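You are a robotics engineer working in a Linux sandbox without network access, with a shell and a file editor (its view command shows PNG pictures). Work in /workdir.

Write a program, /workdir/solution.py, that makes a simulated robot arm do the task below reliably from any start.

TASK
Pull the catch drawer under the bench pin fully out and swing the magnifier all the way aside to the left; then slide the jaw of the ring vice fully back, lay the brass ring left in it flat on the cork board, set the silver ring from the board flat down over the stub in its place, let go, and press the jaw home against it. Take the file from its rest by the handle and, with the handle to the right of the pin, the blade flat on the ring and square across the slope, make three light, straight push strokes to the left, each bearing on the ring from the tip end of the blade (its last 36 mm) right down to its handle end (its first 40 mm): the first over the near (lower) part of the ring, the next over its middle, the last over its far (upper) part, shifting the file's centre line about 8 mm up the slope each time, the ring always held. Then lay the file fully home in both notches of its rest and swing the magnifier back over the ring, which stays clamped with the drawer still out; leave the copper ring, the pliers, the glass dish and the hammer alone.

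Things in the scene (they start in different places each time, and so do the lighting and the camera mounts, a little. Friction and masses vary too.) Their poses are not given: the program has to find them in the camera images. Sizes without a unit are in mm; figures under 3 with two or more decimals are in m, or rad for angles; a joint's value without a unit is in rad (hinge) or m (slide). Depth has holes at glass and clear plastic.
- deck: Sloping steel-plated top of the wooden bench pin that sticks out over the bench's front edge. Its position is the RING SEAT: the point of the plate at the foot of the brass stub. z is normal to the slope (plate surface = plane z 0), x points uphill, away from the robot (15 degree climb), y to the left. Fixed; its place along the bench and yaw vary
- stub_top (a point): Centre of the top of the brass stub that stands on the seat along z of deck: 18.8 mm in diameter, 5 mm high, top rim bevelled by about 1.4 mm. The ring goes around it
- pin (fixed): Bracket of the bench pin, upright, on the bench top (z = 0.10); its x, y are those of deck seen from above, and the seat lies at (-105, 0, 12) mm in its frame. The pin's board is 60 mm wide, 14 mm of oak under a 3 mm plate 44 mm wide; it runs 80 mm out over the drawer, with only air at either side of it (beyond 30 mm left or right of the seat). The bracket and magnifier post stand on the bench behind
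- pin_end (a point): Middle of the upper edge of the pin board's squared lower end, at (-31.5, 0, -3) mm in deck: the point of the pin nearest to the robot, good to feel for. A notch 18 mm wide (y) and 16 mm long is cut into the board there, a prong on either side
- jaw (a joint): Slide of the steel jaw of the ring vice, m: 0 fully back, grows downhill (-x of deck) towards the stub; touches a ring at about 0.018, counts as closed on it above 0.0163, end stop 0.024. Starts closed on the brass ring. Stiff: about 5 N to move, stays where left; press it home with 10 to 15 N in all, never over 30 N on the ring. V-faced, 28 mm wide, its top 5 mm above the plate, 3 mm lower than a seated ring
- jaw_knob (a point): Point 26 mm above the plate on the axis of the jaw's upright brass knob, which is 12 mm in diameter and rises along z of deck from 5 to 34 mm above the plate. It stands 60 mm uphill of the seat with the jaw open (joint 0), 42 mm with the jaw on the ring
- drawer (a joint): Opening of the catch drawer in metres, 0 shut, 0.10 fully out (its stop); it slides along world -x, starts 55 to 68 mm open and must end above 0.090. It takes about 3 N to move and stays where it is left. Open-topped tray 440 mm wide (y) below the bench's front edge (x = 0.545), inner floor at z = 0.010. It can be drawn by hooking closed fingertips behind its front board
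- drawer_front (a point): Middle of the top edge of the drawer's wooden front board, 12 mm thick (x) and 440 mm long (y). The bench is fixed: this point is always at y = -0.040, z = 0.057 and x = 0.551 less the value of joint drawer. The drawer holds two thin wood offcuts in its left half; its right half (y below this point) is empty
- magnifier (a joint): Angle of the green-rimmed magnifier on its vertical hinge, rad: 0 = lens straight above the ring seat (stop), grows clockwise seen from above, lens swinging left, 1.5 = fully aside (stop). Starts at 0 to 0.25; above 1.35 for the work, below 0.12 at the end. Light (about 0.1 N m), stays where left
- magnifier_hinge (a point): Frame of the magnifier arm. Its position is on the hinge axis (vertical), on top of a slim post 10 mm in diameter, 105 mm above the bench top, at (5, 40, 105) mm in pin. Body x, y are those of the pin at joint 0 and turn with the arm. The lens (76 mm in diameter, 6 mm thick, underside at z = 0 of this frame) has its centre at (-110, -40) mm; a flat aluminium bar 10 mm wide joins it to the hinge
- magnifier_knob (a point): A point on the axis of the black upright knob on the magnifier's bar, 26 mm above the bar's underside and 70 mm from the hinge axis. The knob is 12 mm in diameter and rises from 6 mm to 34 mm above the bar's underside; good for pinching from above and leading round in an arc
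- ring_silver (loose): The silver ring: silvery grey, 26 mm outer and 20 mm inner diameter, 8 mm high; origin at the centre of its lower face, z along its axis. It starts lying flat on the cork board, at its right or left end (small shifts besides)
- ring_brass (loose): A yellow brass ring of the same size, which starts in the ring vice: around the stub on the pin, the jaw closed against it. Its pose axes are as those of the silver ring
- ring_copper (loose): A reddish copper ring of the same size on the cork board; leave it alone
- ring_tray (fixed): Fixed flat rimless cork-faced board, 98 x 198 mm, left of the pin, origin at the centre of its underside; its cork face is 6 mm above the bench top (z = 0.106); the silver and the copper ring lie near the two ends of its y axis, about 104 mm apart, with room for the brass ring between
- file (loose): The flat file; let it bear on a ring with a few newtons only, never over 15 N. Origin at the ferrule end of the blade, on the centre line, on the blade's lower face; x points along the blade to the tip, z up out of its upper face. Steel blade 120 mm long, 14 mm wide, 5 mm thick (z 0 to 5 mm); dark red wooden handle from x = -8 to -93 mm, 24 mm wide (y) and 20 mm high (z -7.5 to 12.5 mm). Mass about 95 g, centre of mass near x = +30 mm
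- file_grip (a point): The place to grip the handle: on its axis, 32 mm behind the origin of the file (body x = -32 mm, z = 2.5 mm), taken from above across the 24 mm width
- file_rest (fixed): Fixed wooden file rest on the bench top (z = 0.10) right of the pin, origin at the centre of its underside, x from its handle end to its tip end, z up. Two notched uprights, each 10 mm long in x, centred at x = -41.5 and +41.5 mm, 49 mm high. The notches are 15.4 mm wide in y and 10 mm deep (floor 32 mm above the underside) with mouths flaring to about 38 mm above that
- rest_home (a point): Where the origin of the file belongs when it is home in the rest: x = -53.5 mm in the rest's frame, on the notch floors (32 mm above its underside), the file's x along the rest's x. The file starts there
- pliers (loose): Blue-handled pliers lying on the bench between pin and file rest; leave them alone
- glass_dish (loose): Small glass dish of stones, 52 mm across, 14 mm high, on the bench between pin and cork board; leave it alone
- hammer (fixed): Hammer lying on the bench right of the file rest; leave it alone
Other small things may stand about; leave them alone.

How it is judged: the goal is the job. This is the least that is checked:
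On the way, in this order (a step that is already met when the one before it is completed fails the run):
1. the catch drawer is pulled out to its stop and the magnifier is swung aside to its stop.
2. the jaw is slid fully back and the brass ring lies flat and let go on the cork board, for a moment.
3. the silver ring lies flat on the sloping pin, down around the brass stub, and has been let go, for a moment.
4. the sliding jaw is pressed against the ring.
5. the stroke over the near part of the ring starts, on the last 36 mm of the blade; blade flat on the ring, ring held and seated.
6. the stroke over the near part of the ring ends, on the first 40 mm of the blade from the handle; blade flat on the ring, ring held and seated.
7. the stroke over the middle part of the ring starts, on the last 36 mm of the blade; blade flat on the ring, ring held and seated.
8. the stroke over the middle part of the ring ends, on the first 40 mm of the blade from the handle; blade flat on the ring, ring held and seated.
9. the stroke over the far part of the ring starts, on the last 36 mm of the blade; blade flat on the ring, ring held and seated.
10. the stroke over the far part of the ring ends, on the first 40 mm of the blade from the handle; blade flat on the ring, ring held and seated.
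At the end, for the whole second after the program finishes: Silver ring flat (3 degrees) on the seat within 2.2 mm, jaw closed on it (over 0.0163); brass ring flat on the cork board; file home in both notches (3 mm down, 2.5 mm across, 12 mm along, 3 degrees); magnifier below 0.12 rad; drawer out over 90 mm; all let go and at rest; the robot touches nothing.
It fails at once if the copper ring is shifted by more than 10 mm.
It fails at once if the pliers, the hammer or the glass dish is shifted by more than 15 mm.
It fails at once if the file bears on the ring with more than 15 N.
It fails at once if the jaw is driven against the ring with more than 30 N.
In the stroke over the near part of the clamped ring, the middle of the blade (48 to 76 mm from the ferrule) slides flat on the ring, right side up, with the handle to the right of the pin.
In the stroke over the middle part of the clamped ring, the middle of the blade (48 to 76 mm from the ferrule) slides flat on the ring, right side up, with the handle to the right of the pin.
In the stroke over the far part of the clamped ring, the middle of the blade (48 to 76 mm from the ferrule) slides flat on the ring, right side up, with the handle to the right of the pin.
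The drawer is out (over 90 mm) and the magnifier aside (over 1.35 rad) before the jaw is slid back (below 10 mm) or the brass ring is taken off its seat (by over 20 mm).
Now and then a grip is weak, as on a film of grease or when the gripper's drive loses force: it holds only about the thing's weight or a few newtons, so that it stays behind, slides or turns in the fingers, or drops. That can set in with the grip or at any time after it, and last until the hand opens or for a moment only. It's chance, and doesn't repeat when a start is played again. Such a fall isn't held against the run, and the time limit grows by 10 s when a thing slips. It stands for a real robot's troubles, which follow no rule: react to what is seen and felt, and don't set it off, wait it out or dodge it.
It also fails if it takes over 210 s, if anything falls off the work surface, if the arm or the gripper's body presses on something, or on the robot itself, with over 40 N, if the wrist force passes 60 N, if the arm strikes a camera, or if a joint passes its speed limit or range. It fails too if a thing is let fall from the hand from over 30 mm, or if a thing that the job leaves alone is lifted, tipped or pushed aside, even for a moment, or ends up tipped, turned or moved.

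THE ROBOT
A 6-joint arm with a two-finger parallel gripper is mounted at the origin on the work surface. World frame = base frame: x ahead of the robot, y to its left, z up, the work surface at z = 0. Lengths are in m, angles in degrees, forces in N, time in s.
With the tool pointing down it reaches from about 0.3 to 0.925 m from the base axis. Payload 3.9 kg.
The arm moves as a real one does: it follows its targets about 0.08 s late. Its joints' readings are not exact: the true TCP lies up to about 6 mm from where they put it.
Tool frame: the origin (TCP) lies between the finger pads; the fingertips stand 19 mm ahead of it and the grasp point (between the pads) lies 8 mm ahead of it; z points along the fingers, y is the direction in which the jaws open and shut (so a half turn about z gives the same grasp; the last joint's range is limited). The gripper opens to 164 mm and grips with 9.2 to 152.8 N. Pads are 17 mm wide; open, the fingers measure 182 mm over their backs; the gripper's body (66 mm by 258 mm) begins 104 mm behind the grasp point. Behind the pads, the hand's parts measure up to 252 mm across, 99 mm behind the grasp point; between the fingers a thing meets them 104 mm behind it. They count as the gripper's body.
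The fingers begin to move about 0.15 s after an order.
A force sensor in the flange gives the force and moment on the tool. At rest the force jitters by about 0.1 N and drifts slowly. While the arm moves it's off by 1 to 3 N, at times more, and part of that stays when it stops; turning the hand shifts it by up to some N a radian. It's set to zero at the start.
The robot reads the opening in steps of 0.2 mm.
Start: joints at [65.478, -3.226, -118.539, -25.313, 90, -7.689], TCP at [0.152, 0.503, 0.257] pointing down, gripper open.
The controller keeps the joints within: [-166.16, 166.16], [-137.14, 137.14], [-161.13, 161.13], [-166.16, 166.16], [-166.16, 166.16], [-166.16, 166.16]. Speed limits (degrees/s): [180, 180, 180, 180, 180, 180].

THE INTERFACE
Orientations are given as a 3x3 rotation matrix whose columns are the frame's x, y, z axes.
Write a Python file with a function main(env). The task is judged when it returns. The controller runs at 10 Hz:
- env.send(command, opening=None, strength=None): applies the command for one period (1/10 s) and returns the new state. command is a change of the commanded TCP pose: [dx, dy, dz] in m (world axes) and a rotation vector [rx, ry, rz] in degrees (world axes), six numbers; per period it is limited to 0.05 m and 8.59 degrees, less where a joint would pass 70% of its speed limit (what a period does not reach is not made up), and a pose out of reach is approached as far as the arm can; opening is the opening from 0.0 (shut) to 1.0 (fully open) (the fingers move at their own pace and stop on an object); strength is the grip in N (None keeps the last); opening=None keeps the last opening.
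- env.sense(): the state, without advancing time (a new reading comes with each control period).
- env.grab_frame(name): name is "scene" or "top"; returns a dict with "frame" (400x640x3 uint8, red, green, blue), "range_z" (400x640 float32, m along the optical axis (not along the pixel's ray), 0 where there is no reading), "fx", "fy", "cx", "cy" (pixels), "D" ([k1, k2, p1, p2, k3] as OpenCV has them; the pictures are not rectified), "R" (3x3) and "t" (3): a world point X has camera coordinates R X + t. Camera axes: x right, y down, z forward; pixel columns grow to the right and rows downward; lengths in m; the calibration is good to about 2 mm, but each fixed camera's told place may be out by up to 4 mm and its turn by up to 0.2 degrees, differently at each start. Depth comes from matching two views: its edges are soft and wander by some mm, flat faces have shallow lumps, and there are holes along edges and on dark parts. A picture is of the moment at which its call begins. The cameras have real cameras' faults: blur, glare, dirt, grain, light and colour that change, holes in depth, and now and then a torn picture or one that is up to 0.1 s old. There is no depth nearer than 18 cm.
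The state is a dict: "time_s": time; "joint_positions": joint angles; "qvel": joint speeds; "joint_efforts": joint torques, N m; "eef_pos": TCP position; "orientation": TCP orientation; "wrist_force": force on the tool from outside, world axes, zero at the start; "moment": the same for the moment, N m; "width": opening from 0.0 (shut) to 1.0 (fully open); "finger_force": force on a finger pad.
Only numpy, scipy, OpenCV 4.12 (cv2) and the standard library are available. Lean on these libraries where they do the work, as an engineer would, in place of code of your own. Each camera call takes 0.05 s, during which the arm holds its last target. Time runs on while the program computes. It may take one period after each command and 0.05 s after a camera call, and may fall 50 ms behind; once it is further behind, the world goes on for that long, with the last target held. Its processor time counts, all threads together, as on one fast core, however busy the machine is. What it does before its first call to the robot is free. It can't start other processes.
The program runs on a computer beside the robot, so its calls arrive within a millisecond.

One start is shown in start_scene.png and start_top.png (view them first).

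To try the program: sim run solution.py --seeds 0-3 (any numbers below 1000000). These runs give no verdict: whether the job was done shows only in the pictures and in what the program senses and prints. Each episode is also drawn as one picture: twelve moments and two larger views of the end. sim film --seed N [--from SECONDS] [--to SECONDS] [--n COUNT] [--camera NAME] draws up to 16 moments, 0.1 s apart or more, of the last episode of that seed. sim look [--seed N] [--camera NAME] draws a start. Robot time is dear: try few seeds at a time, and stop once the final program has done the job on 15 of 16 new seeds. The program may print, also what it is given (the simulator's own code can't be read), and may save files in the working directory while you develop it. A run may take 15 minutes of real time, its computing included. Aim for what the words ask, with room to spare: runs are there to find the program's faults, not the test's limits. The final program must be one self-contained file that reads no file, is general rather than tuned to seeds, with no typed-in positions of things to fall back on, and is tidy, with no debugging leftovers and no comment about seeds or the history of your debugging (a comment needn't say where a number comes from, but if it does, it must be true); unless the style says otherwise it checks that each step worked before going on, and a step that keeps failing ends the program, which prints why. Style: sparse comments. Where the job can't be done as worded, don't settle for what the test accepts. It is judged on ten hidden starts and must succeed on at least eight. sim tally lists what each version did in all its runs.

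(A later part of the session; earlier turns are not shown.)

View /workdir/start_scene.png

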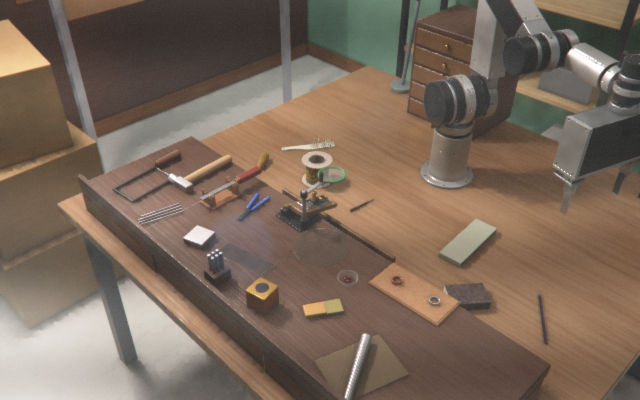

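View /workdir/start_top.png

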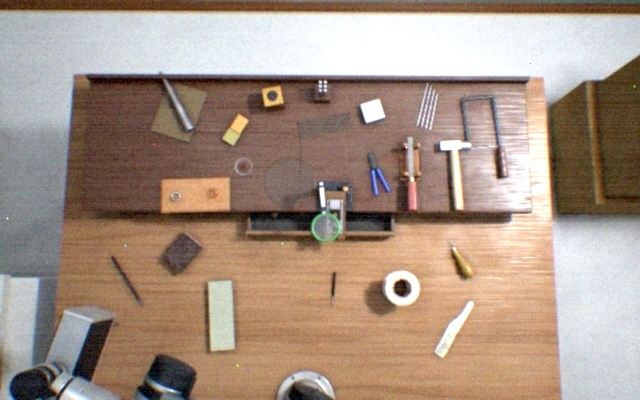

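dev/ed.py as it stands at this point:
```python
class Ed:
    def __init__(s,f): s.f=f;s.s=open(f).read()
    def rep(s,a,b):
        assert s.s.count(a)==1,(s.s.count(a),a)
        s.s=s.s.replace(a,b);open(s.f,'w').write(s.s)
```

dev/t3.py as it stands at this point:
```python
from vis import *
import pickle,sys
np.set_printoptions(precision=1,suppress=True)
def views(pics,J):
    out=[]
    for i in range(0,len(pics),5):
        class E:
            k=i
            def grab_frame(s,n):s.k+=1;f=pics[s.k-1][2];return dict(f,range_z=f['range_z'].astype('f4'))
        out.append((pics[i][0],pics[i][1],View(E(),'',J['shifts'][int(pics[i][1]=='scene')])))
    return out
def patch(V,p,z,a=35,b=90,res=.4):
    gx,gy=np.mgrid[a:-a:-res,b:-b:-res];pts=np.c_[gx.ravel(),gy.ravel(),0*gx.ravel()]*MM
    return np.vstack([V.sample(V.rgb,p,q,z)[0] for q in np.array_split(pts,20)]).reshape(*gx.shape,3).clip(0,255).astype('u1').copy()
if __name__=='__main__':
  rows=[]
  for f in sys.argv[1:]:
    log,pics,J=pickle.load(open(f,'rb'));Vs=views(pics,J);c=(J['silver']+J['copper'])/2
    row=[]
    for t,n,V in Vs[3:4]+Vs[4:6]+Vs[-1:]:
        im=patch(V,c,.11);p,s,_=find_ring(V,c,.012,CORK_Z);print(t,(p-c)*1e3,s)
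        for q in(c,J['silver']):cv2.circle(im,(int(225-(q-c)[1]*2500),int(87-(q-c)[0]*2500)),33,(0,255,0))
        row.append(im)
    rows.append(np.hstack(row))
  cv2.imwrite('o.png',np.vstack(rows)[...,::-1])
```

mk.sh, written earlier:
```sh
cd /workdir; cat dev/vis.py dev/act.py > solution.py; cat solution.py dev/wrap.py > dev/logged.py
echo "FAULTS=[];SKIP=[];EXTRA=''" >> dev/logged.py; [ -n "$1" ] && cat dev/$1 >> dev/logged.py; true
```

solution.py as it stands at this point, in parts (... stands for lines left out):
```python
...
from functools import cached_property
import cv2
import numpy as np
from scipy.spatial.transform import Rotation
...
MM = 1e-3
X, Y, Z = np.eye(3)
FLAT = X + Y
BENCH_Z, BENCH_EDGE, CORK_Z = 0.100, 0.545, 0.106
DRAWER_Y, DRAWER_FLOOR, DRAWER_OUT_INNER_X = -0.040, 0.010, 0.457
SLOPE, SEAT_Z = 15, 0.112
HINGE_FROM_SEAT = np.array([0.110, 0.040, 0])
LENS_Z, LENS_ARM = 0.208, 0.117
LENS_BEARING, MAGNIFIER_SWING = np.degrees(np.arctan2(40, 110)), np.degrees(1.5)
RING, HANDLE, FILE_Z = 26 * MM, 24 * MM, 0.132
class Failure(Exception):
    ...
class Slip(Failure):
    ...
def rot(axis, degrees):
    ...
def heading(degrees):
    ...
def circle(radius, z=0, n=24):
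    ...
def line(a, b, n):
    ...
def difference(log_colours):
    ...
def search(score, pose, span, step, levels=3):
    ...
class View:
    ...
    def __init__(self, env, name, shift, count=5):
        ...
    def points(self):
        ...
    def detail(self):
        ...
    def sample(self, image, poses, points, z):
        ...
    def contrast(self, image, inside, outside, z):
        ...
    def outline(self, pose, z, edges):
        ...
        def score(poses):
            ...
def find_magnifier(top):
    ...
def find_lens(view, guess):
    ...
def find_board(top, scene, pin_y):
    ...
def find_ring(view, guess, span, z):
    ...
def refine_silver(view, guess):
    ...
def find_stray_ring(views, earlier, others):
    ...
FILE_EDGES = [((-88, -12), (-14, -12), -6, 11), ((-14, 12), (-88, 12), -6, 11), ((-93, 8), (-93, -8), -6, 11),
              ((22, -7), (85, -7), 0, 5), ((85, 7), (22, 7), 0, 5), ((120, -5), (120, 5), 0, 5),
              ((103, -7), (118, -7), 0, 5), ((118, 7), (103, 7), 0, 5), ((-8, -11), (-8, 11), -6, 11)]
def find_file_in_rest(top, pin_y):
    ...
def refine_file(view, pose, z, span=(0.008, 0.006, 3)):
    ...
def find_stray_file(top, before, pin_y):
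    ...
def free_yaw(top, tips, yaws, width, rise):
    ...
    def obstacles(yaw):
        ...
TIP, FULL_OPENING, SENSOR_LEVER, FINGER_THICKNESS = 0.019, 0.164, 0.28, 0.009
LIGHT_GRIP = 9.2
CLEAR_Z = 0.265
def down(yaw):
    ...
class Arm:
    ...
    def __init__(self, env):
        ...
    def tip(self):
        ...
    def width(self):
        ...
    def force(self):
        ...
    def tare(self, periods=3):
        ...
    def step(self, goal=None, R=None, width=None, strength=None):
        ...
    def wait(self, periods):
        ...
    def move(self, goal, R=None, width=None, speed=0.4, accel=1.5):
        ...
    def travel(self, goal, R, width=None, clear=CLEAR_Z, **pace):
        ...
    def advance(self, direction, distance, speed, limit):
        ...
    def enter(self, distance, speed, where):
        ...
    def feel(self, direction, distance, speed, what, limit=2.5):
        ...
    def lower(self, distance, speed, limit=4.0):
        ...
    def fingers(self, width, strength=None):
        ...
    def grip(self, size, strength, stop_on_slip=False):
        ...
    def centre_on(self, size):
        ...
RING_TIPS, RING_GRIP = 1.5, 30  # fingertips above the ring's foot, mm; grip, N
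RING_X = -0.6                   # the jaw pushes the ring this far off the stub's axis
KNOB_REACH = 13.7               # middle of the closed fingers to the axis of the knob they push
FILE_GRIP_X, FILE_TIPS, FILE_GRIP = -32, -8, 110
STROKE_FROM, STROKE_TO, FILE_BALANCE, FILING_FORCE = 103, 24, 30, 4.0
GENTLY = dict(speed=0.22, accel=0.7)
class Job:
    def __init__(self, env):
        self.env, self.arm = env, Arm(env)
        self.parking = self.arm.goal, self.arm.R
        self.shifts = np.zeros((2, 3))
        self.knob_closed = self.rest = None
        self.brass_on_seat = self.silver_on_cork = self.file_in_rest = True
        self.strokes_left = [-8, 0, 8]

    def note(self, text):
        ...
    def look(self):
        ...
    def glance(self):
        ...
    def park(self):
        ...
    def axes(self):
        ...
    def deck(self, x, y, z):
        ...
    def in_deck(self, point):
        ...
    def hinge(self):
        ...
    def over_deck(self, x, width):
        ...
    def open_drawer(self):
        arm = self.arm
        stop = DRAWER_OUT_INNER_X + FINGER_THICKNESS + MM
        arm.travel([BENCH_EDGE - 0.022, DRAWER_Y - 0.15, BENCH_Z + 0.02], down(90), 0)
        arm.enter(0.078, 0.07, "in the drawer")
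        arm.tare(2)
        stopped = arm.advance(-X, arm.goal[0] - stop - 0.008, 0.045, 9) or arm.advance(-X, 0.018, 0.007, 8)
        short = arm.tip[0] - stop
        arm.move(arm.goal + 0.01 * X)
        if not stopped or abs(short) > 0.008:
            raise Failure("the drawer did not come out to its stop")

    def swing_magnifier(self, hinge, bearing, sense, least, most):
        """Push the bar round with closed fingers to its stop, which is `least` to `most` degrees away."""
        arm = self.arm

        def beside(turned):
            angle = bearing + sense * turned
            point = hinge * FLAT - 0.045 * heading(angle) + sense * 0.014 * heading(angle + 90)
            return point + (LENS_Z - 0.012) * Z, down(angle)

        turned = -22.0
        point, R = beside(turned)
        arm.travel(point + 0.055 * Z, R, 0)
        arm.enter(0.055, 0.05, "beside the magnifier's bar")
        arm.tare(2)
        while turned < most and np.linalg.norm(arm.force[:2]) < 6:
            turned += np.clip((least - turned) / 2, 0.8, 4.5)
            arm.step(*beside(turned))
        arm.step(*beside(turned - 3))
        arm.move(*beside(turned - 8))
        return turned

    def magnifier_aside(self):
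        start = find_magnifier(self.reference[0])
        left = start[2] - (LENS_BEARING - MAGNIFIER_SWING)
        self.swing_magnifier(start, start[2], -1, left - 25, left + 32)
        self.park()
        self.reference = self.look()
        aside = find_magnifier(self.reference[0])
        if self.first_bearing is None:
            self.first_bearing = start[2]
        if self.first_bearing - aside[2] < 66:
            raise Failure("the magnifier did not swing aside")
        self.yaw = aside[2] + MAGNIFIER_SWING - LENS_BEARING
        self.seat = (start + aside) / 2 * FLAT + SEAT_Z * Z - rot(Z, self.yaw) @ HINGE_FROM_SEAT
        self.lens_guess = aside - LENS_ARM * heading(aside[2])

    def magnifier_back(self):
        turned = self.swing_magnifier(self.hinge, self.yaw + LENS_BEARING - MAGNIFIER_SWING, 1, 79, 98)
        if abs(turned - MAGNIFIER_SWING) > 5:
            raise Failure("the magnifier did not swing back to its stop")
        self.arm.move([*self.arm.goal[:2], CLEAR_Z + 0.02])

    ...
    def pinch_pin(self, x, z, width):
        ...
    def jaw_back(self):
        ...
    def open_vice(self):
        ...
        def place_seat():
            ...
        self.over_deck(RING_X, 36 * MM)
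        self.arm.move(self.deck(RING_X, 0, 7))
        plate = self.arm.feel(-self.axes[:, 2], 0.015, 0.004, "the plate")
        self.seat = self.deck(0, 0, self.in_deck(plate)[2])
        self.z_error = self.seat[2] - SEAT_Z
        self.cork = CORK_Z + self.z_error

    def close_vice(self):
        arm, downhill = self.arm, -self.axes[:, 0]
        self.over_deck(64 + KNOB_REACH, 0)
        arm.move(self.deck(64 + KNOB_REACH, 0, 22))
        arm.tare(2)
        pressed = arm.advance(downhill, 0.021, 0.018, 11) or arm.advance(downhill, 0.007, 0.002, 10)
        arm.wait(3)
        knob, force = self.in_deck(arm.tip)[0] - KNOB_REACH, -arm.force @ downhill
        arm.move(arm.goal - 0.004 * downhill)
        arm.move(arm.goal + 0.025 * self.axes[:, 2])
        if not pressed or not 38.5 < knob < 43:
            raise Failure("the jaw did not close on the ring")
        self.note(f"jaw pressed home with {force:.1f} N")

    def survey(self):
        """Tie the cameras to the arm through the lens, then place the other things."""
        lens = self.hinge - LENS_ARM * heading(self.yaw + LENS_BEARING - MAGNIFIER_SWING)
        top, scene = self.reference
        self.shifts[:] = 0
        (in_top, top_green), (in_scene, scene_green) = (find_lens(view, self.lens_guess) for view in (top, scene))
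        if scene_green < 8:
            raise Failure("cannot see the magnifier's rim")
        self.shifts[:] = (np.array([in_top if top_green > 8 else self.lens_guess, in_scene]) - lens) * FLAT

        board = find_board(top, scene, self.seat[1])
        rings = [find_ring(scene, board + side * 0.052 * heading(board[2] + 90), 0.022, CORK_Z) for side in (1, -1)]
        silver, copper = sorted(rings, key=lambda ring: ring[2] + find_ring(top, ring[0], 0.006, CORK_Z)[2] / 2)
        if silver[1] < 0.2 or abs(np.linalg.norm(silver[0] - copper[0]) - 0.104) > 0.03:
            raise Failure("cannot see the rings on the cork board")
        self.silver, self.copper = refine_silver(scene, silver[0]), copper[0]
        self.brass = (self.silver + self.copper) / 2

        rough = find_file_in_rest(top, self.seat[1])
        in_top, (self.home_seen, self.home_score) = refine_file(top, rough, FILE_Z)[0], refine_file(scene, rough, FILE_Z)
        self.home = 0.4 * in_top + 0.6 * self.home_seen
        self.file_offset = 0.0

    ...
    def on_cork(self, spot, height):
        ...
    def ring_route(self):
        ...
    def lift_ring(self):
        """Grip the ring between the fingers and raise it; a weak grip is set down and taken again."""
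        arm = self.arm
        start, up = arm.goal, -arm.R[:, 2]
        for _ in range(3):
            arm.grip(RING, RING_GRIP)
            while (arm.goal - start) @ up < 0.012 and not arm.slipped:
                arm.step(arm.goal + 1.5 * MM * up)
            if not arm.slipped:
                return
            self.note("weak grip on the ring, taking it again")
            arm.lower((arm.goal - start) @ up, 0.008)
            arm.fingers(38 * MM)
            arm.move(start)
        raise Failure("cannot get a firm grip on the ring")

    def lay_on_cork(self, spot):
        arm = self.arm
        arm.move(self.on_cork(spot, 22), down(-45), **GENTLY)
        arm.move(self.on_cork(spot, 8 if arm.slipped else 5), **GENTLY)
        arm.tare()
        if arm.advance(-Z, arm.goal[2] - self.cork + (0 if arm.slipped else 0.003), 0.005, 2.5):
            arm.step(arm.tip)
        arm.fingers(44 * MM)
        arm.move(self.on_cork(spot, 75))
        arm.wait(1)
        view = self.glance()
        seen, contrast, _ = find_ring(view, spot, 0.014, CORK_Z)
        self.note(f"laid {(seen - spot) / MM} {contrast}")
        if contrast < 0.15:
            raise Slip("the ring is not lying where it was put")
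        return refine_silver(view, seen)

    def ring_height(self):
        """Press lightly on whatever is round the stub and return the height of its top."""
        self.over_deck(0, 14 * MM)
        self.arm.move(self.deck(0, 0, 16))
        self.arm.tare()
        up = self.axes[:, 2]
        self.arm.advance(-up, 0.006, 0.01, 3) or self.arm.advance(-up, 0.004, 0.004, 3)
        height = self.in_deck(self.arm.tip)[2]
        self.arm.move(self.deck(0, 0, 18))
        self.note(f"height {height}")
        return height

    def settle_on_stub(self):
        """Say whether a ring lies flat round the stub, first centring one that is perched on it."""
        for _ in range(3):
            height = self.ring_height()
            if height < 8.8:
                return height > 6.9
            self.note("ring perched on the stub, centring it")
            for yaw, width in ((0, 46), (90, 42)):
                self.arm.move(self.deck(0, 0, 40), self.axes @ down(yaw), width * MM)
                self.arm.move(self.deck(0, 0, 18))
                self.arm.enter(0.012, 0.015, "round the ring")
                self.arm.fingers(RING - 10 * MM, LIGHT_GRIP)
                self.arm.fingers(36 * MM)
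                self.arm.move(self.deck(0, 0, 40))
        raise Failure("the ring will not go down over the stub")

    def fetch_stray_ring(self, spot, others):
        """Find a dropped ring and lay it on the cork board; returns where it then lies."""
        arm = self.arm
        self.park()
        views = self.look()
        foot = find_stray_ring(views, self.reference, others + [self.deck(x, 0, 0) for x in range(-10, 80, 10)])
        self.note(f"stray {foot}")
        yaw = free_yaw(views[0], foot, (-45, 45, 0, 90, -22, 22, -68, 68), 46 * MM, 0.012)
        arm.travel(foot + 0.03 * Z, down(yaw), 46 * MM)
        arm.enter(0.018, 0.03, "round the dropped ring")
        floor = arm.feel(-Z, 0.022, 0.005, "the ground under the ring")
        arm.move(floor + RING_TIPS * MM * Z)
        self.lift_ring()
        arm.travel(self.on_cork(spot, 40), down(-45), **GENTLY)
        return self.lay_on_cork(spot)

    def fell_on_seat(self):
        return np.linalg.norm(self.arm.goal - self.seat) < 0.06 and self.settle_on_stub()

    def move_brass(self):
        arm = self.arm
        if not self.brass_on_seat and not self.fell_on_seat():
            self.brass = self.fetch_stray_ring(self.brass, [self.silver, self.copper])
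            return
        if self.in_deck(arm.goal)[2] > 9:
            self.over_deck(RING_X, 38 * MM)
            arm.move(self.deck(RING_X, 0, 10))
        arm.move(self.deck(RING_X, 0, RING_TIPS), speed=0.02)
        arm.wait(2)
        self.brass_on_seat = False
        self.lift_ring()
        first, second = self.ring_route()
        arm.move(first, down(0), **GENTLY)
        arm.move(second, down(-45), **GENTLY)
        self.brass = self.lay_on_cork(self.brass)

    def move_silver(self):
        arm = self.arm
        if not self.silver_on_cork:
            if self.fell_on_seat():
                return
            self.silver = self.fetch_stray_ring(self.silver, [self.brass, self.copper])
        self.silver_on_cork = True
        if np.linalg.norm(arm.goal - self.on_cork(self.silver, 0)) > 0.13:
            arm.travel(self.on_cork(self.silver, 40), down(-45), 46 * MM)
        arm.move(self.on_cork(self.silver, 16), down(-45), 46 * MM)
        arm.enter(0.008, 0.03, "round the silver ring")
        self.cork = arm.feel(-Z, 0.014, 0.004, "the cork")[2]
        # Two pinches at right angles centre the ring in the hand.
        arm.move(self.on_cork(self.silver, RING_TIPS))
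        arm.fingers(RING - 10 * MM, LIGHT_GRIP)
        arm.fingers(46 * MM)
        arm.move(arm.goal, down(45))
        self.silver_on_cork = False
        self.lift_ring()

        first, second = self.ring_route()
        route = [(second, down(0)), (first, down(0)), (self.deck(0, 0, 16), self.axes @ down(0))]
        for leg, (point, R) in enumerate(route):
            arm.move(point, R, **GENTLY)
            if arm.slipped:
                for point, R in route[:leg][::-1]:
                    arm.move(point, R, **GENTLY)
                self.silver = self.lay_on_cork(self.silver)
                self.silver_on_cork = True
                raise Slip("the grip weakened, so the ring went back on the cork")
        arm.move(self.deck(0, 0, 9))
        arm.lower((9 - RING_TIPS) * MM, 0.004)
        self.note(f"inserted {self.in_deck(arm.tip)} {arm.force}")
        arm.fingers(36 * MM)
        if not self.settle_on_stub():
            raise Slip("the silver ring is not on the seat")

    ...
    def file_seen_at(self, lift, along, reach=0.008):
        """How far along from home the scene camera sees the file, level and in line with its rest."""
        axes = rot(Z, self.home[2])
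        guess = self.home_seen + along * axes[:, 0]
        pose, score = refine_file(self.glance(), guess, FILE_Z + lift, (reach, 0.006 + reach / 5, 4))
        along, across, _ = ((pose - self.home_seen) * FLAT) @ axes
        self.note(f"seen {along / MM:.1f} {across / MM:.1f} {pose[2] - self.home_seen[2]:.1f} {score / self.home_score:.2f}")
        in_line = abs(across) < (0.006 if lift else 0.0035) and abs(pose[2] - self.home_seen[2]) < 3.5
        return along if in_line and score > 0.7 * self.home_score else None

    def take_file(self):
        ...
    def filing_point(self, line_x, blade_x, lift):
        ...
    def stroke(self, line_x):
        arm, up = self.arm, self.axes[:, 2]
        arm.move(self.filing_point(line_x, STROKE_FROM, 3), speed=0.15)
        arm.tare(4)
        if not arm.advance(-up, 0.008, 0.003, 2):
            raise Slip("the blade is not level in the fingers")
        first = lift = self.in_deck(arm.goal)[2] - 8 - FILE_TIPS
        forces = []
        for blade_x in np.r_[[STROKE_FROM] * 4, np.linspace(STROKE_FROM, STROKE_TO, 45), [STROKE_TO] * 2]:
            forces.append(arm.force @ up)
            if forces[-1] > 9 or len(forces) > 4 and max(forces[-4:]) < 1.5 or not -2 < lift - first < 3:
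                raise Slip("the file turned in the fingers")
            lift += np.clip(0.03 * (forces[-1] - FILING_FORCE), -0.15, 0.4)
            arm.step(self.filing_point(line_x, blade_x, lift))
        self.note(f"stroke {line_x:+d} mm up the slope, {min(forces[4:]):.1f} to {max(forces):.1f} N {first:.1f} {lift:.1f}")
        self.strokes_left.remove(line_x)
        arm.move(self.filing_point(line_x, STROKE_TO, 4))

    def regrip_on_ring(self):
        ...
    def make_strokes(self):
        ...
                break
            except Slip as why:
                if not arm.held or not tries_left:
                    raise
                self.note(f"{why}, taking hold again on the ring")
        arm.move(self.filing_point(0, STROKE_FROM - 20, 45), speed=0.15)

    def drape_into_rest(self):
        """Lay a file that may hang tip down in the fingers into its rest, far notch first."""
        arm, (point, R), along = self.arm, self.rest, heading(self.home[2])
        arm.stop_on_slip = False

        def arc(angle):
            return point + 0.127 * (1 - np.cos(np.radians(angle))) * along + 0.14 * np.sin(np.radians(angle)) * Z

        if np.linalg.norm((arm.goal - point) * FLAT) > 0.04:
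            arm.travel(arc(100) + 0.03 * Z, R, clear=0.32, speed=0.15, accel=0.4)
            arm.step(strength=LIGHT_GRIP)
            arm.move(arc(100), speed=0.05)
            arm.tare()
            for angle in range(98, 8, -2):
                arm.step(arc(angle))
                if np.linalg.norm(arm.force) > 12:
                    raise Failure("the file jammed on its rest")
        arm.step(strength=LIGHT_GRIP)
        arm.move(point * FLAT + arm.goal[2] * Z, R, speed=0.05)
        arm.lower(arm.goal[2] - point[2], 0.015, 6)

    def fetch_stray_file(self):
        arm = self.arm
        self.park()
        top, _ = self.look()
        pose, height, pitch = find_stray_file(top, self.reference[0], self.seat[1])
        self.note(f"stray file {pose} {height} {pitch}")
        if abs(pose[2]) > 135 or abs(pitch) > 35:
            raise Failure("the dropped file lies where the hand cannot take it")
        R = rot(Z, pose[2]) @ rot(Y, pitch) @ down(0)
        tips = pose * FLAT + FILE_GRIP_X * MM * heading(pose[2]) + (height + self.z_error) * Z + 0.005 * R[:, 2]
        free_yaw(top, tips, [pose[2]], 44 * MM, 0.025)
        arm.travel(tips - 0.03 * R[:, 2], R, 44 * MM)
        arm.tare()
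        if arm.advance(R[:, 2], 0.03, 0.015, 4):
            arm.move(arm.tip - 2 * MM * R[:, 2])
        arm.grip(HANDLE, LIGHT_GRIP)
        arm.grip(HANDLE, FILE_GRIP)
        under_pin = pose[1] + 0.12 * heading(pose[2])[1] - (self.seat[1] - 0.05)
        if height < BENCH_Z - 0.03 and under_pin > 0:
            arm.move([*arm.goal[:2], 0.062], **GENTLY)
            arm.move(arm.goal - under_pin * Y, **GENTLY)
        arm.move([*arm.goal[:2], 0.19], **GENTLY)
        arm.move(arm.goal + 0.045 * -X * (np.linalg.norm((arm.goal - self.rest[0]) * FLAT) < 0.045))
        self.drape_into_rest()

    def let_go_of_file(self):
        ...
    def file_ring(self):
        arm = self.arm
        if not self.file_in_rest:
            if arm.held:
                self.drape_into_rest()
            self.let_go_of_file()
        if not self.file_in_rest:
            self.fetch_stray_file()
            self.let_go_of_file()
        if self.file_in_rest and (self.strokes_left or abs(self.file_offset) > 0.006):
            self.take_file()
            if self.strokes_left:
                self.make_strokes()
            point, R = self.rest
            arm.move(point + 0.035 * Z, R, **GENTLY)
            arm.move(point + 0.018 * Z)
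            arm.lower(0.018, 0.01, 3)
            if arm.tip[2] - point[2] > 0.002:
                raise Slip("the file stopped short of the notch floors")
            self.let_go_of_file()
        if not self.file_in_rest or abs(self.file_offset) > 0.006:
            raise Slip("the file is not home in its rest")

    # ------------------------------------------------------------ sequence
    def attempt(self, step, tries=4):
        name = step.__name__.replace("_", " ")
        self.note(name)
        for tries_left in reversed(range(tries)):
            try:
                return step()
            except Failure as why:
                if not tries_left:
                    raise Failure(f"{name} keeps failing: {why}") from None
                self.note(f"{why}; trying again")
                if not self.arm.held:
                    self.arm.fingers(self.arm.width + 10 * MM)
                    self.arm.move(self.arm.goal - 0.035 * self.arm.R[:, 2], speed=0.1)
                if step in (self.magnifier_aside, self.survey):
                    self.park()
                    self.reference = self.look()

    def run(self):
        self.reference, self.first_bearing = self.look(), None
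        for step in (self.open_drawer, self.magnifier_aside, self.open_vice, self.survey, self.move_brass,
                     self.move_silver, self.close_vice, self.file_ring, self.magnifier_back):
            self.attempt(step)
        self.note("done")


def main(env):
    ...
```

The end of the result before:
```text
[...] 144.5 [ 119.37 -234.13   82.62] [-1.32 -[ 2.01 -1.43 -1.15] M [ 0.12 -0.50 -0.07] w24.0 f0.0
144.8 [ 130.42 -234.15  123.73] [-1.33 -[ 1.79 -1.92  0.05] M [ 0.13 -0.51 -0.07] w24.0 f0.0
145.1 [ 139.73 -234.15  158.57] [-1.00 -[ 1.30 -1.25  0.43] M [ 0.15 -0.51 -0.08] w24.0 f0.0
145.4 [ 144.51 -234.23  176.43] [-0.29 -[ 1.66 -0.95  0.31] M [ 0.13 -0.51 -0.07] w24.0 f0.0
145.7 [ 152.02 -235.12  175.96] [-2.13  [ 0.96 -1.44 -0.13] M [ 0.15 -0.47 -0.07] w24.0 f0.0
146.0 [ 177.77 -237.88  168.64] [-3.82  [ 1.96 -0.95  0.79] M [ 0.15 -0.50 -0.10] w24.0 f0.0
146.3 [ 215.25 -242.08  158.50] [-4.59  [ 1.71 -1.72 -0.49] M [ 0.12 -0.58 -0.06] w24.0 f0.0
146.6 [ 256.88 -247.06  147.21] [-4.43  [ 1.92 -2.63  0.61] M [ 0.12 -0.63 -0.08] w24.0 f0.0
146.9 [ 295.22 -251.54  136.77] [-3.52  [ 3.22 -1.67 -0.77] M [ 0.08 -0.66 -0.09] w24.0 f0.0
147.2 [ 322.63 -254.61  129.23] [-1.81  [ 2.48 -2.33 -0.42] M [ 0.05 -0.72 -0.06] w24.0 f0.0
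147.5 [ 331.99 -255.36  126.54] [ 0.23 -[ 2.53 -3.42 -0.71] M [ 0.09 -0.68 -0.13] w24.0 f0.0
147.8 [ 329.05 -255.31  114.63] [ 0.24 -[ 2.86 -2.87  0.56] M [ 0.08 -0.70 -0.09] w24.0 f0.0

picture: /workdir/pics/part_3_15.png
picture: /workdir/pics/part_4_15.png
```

```bash
cd /workdir/dev; python3 - <<'E'
from ed import Ed
a=Ed('act.py')
a.rep('''        arm.move(arm.goal, down(45))
''','''        arm.move(self.on_cork(self.silver, 26))
        arm.move(arm.goal, down(45))
        arm.move(self.on_cork(self.silver, 6))
        arm.move(self.on_cork(self.silver, RING_TIPS), speed=0.02)
        arm.wait(1)
''')
a.rep('''        arm.move(*beside(turned - 8))
''','''        arm.move(*beside(turned - 8))
        if turned >= most:
            raise Failure("did not feel the magnifier's stop")
''')
a.rep("self.knob_closed = self.rest = None","self.first_bearing = self.knob_closed = self.rest = None")
a.rep("self.reference, self.first_bearing = self.look(), None","self.reference = self.look()")
a.rep('''        views = self.look()
        foot = ''','''        views = self.look()
        seen, contrast, _ = find_ring(views[1], spot, 0.018, CORK_Z)
        if contrast > 0.2:
            return refine_silver(views[1], seen)
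        foot = ''')
a.rep('''        self.note(f"stray {foot}")
''','''        self.note(f"dropped ring seen at {np.round(foot, 3)}")
''')
a.rep('''f"stray file {pose} {height} {pitch}"''','''f"dropped file seen at {np.round([*pose[:2], height], 3)}"''')
a.rep('''        self.note(f"laid {(seen - spot) / MM} {contrast}")
''','')
a.rep('''        self.note(f"inserted {self.in_deck(arm.tip)} {arm.force}")
''','')
s=a.s;i=s.index('        self.over_deck(0, 14 * MM)');j=s.index('    def settle_on_stub')
a.rep(s[i:j],'''        arm, up = self.arm, self.axes[:, 2]
        self.over_deck(0, 14 * MM)
        arm.move(self.deck(0, 0, 16))
        arm.tare()
        if not arm.advance(-up, 0.006, 0.01, 3):
            arm.advance(-up, 0.004, 0.004, 3)
        height = self.in_deck(arm.tip)[2]
        arm.move(self.deck(0, 0, 18))
        return height

''')
s=a.s;i=s.index('        for _ in range(3):\n            height = self.ring_height()');j=s.index('        raise Failure("the ring will not go')
a.rep(s[i:j],'''        arm = self.arm
        for _ in range(3):
            height = self.ring_height()
            self.note(f"fingers stop {height:.1f} mm above the seat")
            if height < 8.8:
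                return height > 6.9
            for yaw, width in ((0, 46), (90, 42)):
                arm.move(self.deck(0, 0, 40), self.axes @ down(yaw), width * MM)
                arm.move(self.deck(0, 0, 18))
                arm.enter(0.012, 0.015, "round the ring")
                arm.fingers(RING - 10 * MM, LIGHT_GRIP)
                arm.fingers(36 * MM)
                arm.move(self.deck(0, 0, 40))
''')
s=a.s;i=s.index('        self.note(f"seen {along');j=s.index('        in_line =')
a.rep(s[i:j],'')
a.rep(''' N {first:.1f} {lift:.1f}")''',''' N")''')
a.rep('''f"jaw pressed home with {force:.1f} N"''','''f"jaw pressed home with {force:.1f} N after {60 - knob:.1f} mm"''')
a.rep('''            raise Slip("the file is not home in its rest")
''','''            raise Slip("the file is not home in its rest")
        self.note(f"file home, {self.file_offset / MM:+.1f} mm along its rest")
''')
a.rep('''        arm.move(arm.goal + 0.045 * -X * (np.linalg.norm((arm.goal - self.rest[0]) * FLAT) < 0.045))
        self.drape_into_rest()''','''        self.drape_into_rest(from_afar=True)''')
a.rep("def drape_into_rest(self):","def drape_into_rest(self, from_afar=False):")
a.rep("        if np.linalg.norm((arm.goal - point) * FLAT) > 0.04:","        if from_afar or np.linalg.norm((arm.goal - point) * FLAT) > 0.04:")
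a.rep('''        stopped = arm.advance(uphill, 0.015 - (touched - self.knob_closed) @ uphill, 0.012, 12) or \\
            arm.advance(uphill, 0.008, 0.004, 11)
''','''        free = max(0.015 - (touched - self.knob_closed) @ uphill, 0)
        stopped = arm.advance(uphill, free, 0.012, 12) or arm.advance(uphill, 0.008, 0.004, 11)
''')
a.rep('''        in_top, (self.home_seen, self.home_score) = refine_file(top, rough, FILE_Z)[0], refine_file(scene, rough, FILE_Z)
        self.home = 0.4 * in_top + 0.6 * self.home_seen
''','''        self.home_seen, self.home_score = refine_file(scene, rough, FILE_Z)
        self.home = 0.4 * refine_file(top, rough, FILE_Z)[0] + 0.6 * self.home_seen
''')
E
cat > s4.py <<'E'
SKIP=['file_ring','magnifier_back']
FAULTS=[("J.silver_on_cork and d[2]>8",34,3),("not J.silver_on_cork and A.tip[2]>J.cork+.006",34,3)]
EXTRA='''
def lower(d,s,limit=4.0,J=J,old=J.arm.lower,done=[]):
    if not J.silver_on_cork and not done and abs(J.in_deck(J.arm.goal)[1])<5:
        done.append(1);print('OFFSET');J.arm.move(J.deck(-2.5,3,9))
        J.arm.tare();J.arm.advance(J.arm.R[:,2],d,s,3);return
    old(d,s,limit)
J.arm.lower=lower
'''
E
sh mk.sh s4.py; cd ..;  sim run dev/logged.py --seeds 16
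```

```text
seed 16: ran (126.05 s)
  peaks (forces smoothed over 0.04 s; joint_speed as a share of its limit): {'wrist_N': 21.14, 'joint_speed': 0.53}
  printed:
      0.0 s  open drawer
      8.9 s  magnifier aside
     22.8 s  open vice
     44.7 s  survey
     44.7 s  move brass
    INJECT 45.9 [34, 3]
     46.1 s  weak grip on the ring, taking it again
     46.5 s  it fell from the fingers; trying again
     50.4 s  fingers stop 7.8 mm above the seat
     61.5 s  move silver
    INJECT 70.45 [34, 3]
     70.7 s  weak grip on the ring, taking it again
     71.0 s  it fell from the fingers; trying again
    OFFSET
     96.8 s  fingers stop 11.2 mm above the seat
    107.7 s  fingers stop 11.1 mm above the seat
    119.2 s  fingers stop 7.9 mm above the seat
    119.2 s  close vice
    124.8 s  jaw pressed home with 10.6 N after 19.5 mm
    124.8 s  skip
    124.8 s  skip
    124.8 s  done
    dev/log_28695747.pkl
seed 16 drawn, picture: /workdir/pics/film_35_16.png
1 run
```

```bash
cd /workdir; sh dev/mk.sh; wc -l solution.py; awk 'length>120{print FILENAME": "FNR}' solution.py; sed -n '/^# -* the job/,$p' solution.py | head -150; sim run solution.py --seeds 100-105 | grep -vE ' s  (open|magnifier|survey|move|close|file ring)'
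```

```text
984 solution.py
# ---------------------------------------------------------------- the job

RING_TIPS, RING_GRIP = 1.5, 30  # fingertips above the ring's foot, mm; grip, N
RING_X = -0.6                   # the jaw pushes the ring this far off the stub's axis
KNOB_REACH = 13.7               # middle of the closed fingers to the axis of the knob they push
FILE_GRIP_X, FILE_TIPS, FILE_GRIP = -32, -8, 110
STROKE_FROM, STROKE_TO, FILE_BALANCE, FILING_FORCE = 103, 24, 30, 4.0
GENTLY = dict(speed=0.22, accel=0.7)


class Job:
    def __init__(self, env):
        self.env, self.arm = env, Arm(env)
        self.parking = self.arm.goal, self.arm.R
        self.shifts = np.zeros((2, 3))
        self.first_bearing = self.knob_closed = self.rest = None
        self.brass_on_seat = self.silver_on_cork = self.file_in_rest = True
        self.strokes_left = [-8, 0, 8]

    def note(self, text):
        print(f"{self.arm.state['time_s']:5.1f} s  {text}")

    def look(self):
        return View(self.env, "top", self.shifts[0]), self.glance()

    def glance(self):
        return View(self.env, "scene", self.shifts[1])

    def park(self):
        self.arm.travel(*self.parking, speed=0.5)
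        self.arm.wait(2)

    @property
    def axes(self):
        return rot(Z, self.yaw) @ rot(Y, -SLOPE)

    def deck(self, x, y, z):
        return self.seat + self.axes @ np.array([x, y, z]) * MM

    def in_deck(self, point):
        return self.axes.T @ (point - self.seat) / MM

    @property
    def hinge(self):
        return self.seat + rot(Z, self.yaw) @ HINGE_FROM_SEAT

    def over_deck(self, x, width):
        """Bring the hand, square to the slope, above the pin and clear of the jaw's knob."""
        arm, R = self.arm, self.axes @ down(0)
        if np.linalg.norm(arm.goal - self.seat) > 0.12:
            arm.travel(self.deck(-25, 0, 70), R, width)
        elif self.in_deck(arm.goal)[2] < 43:
            arm.move(self.deck(*self.in_deck(arm.goal)[:2], 44))
        arm.move(self.deck(x, 0, 44), R, width)
        if abs(arm.width - width) > 2 * MM:
            arm.fingers(width)

    # ------------------------------------------------------------ drawer and magnifier

    def open_drawer(self):
        arm = self.arm
        stop = DRAWER_OUT_INNER_X + FINGER_THICKNESS + MM
        arm.travel([BENCH_EDGE - 0.022, DRAWER_Y - 0.15, BENCH_Z + 0.02], down(90), 0)
        arm.enter(0.078, 0.07, "in the drawer")
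        arm.tare(2)
        stopped = arm.advance(-X, arm.goal[0] - stop - 0.008, 0.045, 9) or arm.advance(-X, 0.018, 0.007, 8)
        short = arm.tip[0] - stop
        arm.move(arm.goal + 0.01 * X)
        if not stopped or abs(short) > 0.008:
            raise Failure("the drawer did not come out to its stop")

    def swing_magnifier(self, hinge, bearing, sense, least, most):
        """Push the bar round with closed fingers to its stop, which is `least` to `most` degrees away."""
        arm = self.arm

        def beside(turned):
            angle = bearing + sense * turned
            point = hinge * FLAT - 0.045 * heading(angle) + sense * 0.014 * heading(angle + 90)
            return point + (LENS_Z - 0.012) * Z, down(angle)

        turned = -22.0
        point, R = beside(turned)
        arm.travel(point + 0.055 * Z, R, 0)
        arm.enter(0.055, 0.05, "beside the magnifier's bar")
        arm.tare(2)
        while turned < most and np.linalg.norm(arm.force[:2]) < 6:
            turned += np.clip((least - turned) / 2, 0.8, 4.5)
            arm.step(*beside(turned))
        arm.step(*beside(turned - 3))
        arm.move(*beside(turned - 8))
        if turned >= most:
            raise Failure("did not feel the magnifier's stop")
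        return turned

    def magnifier_aside(self):
        start = find_magnifier(self.reference[0])
        left = start[2] - (LENS_BEARING - MAGNIFIER_SWING)
        self.swing_magnifier(start, start[2], -1, left - 25, left + 32)
        self.park()
        self.reference = self.look()
        aside = find_magnifier(self.reference[0])
        if self.first_bearing is None:
            self.first_bearing = start[2]
        if self.first_bearing - aside[2] < 66:
            raise Failure("the magnifier did not swing aside")
        self.yaw = aside[2] + MAGNIFIER_SWING - LENS_BEARING
        self.seat = (start + aside) / 2 * FLAT + SEAT_Z * Z - rot(Z, self.yaw) @ HINGE_FROM_SEAT
        self.lens_guess = aside - LENS_ARM * heading(aside[2])

    def magnifier_back(self):
        turned = self.swing_magnifier(self.hinge, self.yaw + LENS_BEARING - MAGNIFIER_SWING, 1, 79, 98)
        if abs(turned - MAGNIFIER_SWING) > 5:
            raise Failure("the magnifier did not swing back to its stop")
        self.arm.move([*self.arm.goal[:2], CLEAR_Z + 0.02])

    # ------------------------------------------------------------ the vice

    def pinch_pin(self, x, z, width):
        arm = self.arm
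        self.over_deck(x, width)
        arm.move(self.deck(x, 0, 12))
        arm.enter((12 - z) * MM, 0.03, "beside the pin")
        centre = arm.centre_on(60 * MM)
        arm.fingers(70 * MM)
        return centre

    def jaw_back(self):
        """Push the knob uphill to its stop; returns where the fingertips stopped."""
        arm, uphill = self.arm, self.axes[:, 0]
        self.over_deck(10, 0)
        arm.move(self.deck(10, 0, 22))
        touched = arm.feel(uphill, 0.055, 0.015, "the jaw's knob", 2)
        if self.knob_closed is None:
            self.knob_closed = touched
        free = max(0.015 - (touched - self.knob_closed) @ uphill, 0)
        stopped = arm.advance(uphill, free, 0.012, 12) or arm.advance(uphill, 0.008, 0.004, 11)
        stop = arm.tip
        arm.move(arm.goal - 0.004 * uphill)
        if not stopped or (stop - self.knob_closed) @ uphill < 0.0145:
            raise Failure("the jaw did not slide fully back")
        return stop

    def open_vice(self):
        """Slide the jaw back, finding the seat by touch on the way."""
        near = self.pinch_pin(-8, -14, 0.11)
        self.seat = self.deck(0, self.in_deck(near)[1], 0)
        stop = self.jaw_back()

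        def place_seat():
            along = (self.in_deck(stop)[0] + KNOB_REACH - 60) * MM / np.cos(np.radians(SLOPE))
seed 100: ran (129.35 s)
  peaks (forces smoothed over 0.04 s; joint_speed as a share of its limit): {'wrist_N': 22.28, 'joint_speed': 0.54}
  printed:
     74.2 s  fingers stop 8.1 mm above the seat
     79.8 s  jaw pressed home with 10.9 N after 19.4 mm
     96.2 s  stroke -8 mm up the slope, 3.0 to 5.7 N
    104.4 s  stroke +0 mm up the slope, 3.2 to 6.0 N
    112.5 s  stroke +8 mm up the slope, 3.0 to 5.7 N
    119.0 s  file home, -0.6 mm along its rest
    128.1 s  done
seed 101: ran (127.35 s)
  peaks (forces smoothed over 0.04 s; joint_speed as a share of its limit): {'wrist_N': 16.19, 'joint_speed': 0.53}
  printed:
     73.2 s  fingers stop 7.8 mm above the seat
     78.7 s  jaw pressed home with 10.7 N after 19.3 mm
     94.9 s  stroke -8 mm up the slope, 2.2 to 5.5 N
    102.8 s  stroke +0 mm up the slope, 2.9 to 5.5 N
    110.7 s  stroke +8 mm up the slope, 3.2 to 5.5 N
    117.3 s  file home, +0.2 mm along its rest
    126.0 s  done
seed 102: ran (132.1 s)
  peaks (forces smoothed over 0.04 s; joint_speed as a share of its limit): {'wrist_N': 15.96, 'joint_speed': 0.55}
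  printed:
     72.7 s  fingers stop 7.9 mm above the seat
     78.2 s  jaw pressed home with 11.0 N after 19.5 mm
     82.5 s  the grip weakened; trying again
     99.8 s  stroke -8 mm up the slope, 3.3 to 5.9 N
    107.7 s  stroke +0 mm up the slope, 3.1 to 5.3 N
    115.5 s  stroke +8 mm up the slope, 2.4 to 5.8 N
    122.0 s  file home, -0.1 mm along its rest
    130.8 s  done
seed 103: ran (126.45 s)
  peaks (forces smoothed over 0.04 s; joint_speed as a share of its limit): {'wrist_N': 16.91, 'joint_speed': 0.54}
  printed:
     72.2 s  fingers stop 7.9 mm above the seat
     77.8 s  jaw pressed home with 11.2 N after 19.4 mm
     94.0 s  stroke -8 mm up the slope, 3.4 to 5.6 N
    101.9 s  stroke +0 mm up the slope, 3.2 to 5.8 N
    109.8 s  stroke +8 mm up the slope, 3.1 to 5.7 N
    116.6 s  file home, +1.8 mm along its rest
    125.2 s  done
seed 104: ran (128.95 s)
  peaks (forces smoothed over 0.04 s; joint_speed as a share of its limit): {'wrist_N': 22.81, 'joint_speed': 0.55}
  printed:
     74.5 s  fingers stop 8.1 mm above the seat
     80.2 s  jaw pressed home with 11.4 N after 19.5 mm
     96.5 s  stroke -8 mm up the slope, 3.5 to 5.7 N
    104.4 s  stroke +0 mm up the slope, 2.5 to 5.6 N
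    112.3 s  stroke +8 mm up the slope, 3.0 to 5.6 N
    118.9 s  file home, +0.4 mm along its rest
    127.7 s  done
seed 105: ran (133.81 s, 0.06 s of it while the program computed)
  peaks (forces smoothed over 0.04 s; joint_speed as a share of its limit): {'wrist_N': 19.34, 'joint_speed': 0.55}
  printed:
     41.3 s  cannot see the rings on the cork board; trying again
     79.3 s  fingers stop 8.1 mm above the seat
     84.8 s  jaw pressed home with 10.8 N after 19.4 mm
    101.2 s  stroke -8 mm up the slope, 3.4 to 6.0 N
    109.2 s  stroke +0 mm up the slope, 3.0 to 5.9 N
    117.2 s  stroke +8 mm up the slope, 3.4 to 5.5 N
    123.7 s  file home, +0.3 mm along its rest
    132.5 s  done
seed 100 drawn, picture: /workdir/pics/film_41_100.png
seed 101 drawn, picture: /workdir/pics/film_41_101.png
seed 102 drawn, picture: /workdir/pics/film_41_102.png
seed 103 drawn, picture: /workdir/pics/film_41_103.png
seed 104 drawn, picture: /workdir/pics/film_41_104.png
seed 105 drawn, picture: /workdir/pics/film_41_105.png
6 run
```

```bash
cd /workdir/dev; cat > s5.py <<'E'
SKIP=['move_brass','move_silver','close_vice','file_ring','magnifier_back']
E
sh mk.sh s5.py; cd ..; sim run dev/logged.py --seeds 105 | grep -v skip; cd dev; cat > t6.py <<'E'
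from t3 import *
log,pics,J=pickle.load(open(sys.argv[1],'rb'));Vs=views(pics,J);rows=[]
for i in range(0,len(Vs),2):
    T,S=Vs[i][2],Vs[i+1][2]
    b=find_board(T,S,J['seat'][1]);print(Vs[i][0],b*[1e3,1e3,1])
    for sg in(1,-1):
        p,s,r=find_ring(S,b+sg*.052*heading(b[2]+90),.022,CORK_Z);q,s2,r2=find_ring(T,p,.008,CORK_Z);print('  ',p*1e3,s,r,'|',q*1e3,s2,r2)
    rows.append(np.hstack([patch(V,b*FLAT,.11,70,130) for V in(T,S)]))
cv2.imwrite('o.png',np.vstack(rows)[...,::-1])
E
python3 t6.py $(ls -t log_*.pkl | head -1)
```

View /workdir/dev/o.png

View /workdir/pics/film_41_102.png

```text
seed 105: ran (47.38 s, 0.07 s of it while the program computed)
  peaks (forces smoothed over 0.04 s; joint_speed as a share of its limit): {'wrist_N': 19.34, 'joint_speed': 0.54}
  printed:
      0.0 s  open drawer
      8.9 s  magnifier aside
     20.5 s  open vice
     41.3 s  survey
     41.3 s  cannot see the rings on the cork board; trying again
     45.5 s  done
    dev/log_29056794.pkl
seed 105 drawn, picture: /workdir/pics/film_42_105.png
1 run
0 [591.8 331.6   0.6]
   [594.7 380.8   0. ] 0.5914803743362427 -0.20473623 | [602.7 380.    0. ] 0.23947428166866302 -0.09334278
   [594.3 277.6   0. ] 0.7699006795883179 0.33517075 | [591.5 276.    0. ] 0.2523849606513977 0.10754156
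20.5 [586.7 292.7  -3.2]
   [581.9 364.9   0. ] 0.08668935298919678 -0.0635705 | [589.9 362.6   0. ] 0.09494766592979431 -0.025917053
   [582.6 261.6   0. ] 0.14197757840156555 0.039738655 | [579.7 258.4   0. ] 0.09129539132118225 0.024095058
45.5 [591.5 331.6   0.6]
   [594.4 381.1   0. ] 0.558300256729126 -0.18837118 | [601.7 379.9   0. ] 0.2468317449092865 -0.10300636
   [594.1 277.2   0. ] 0.7771998047828674 0.33863735 | [590.9 276.    0. ] 0.25327593088150024 0.10716629
```

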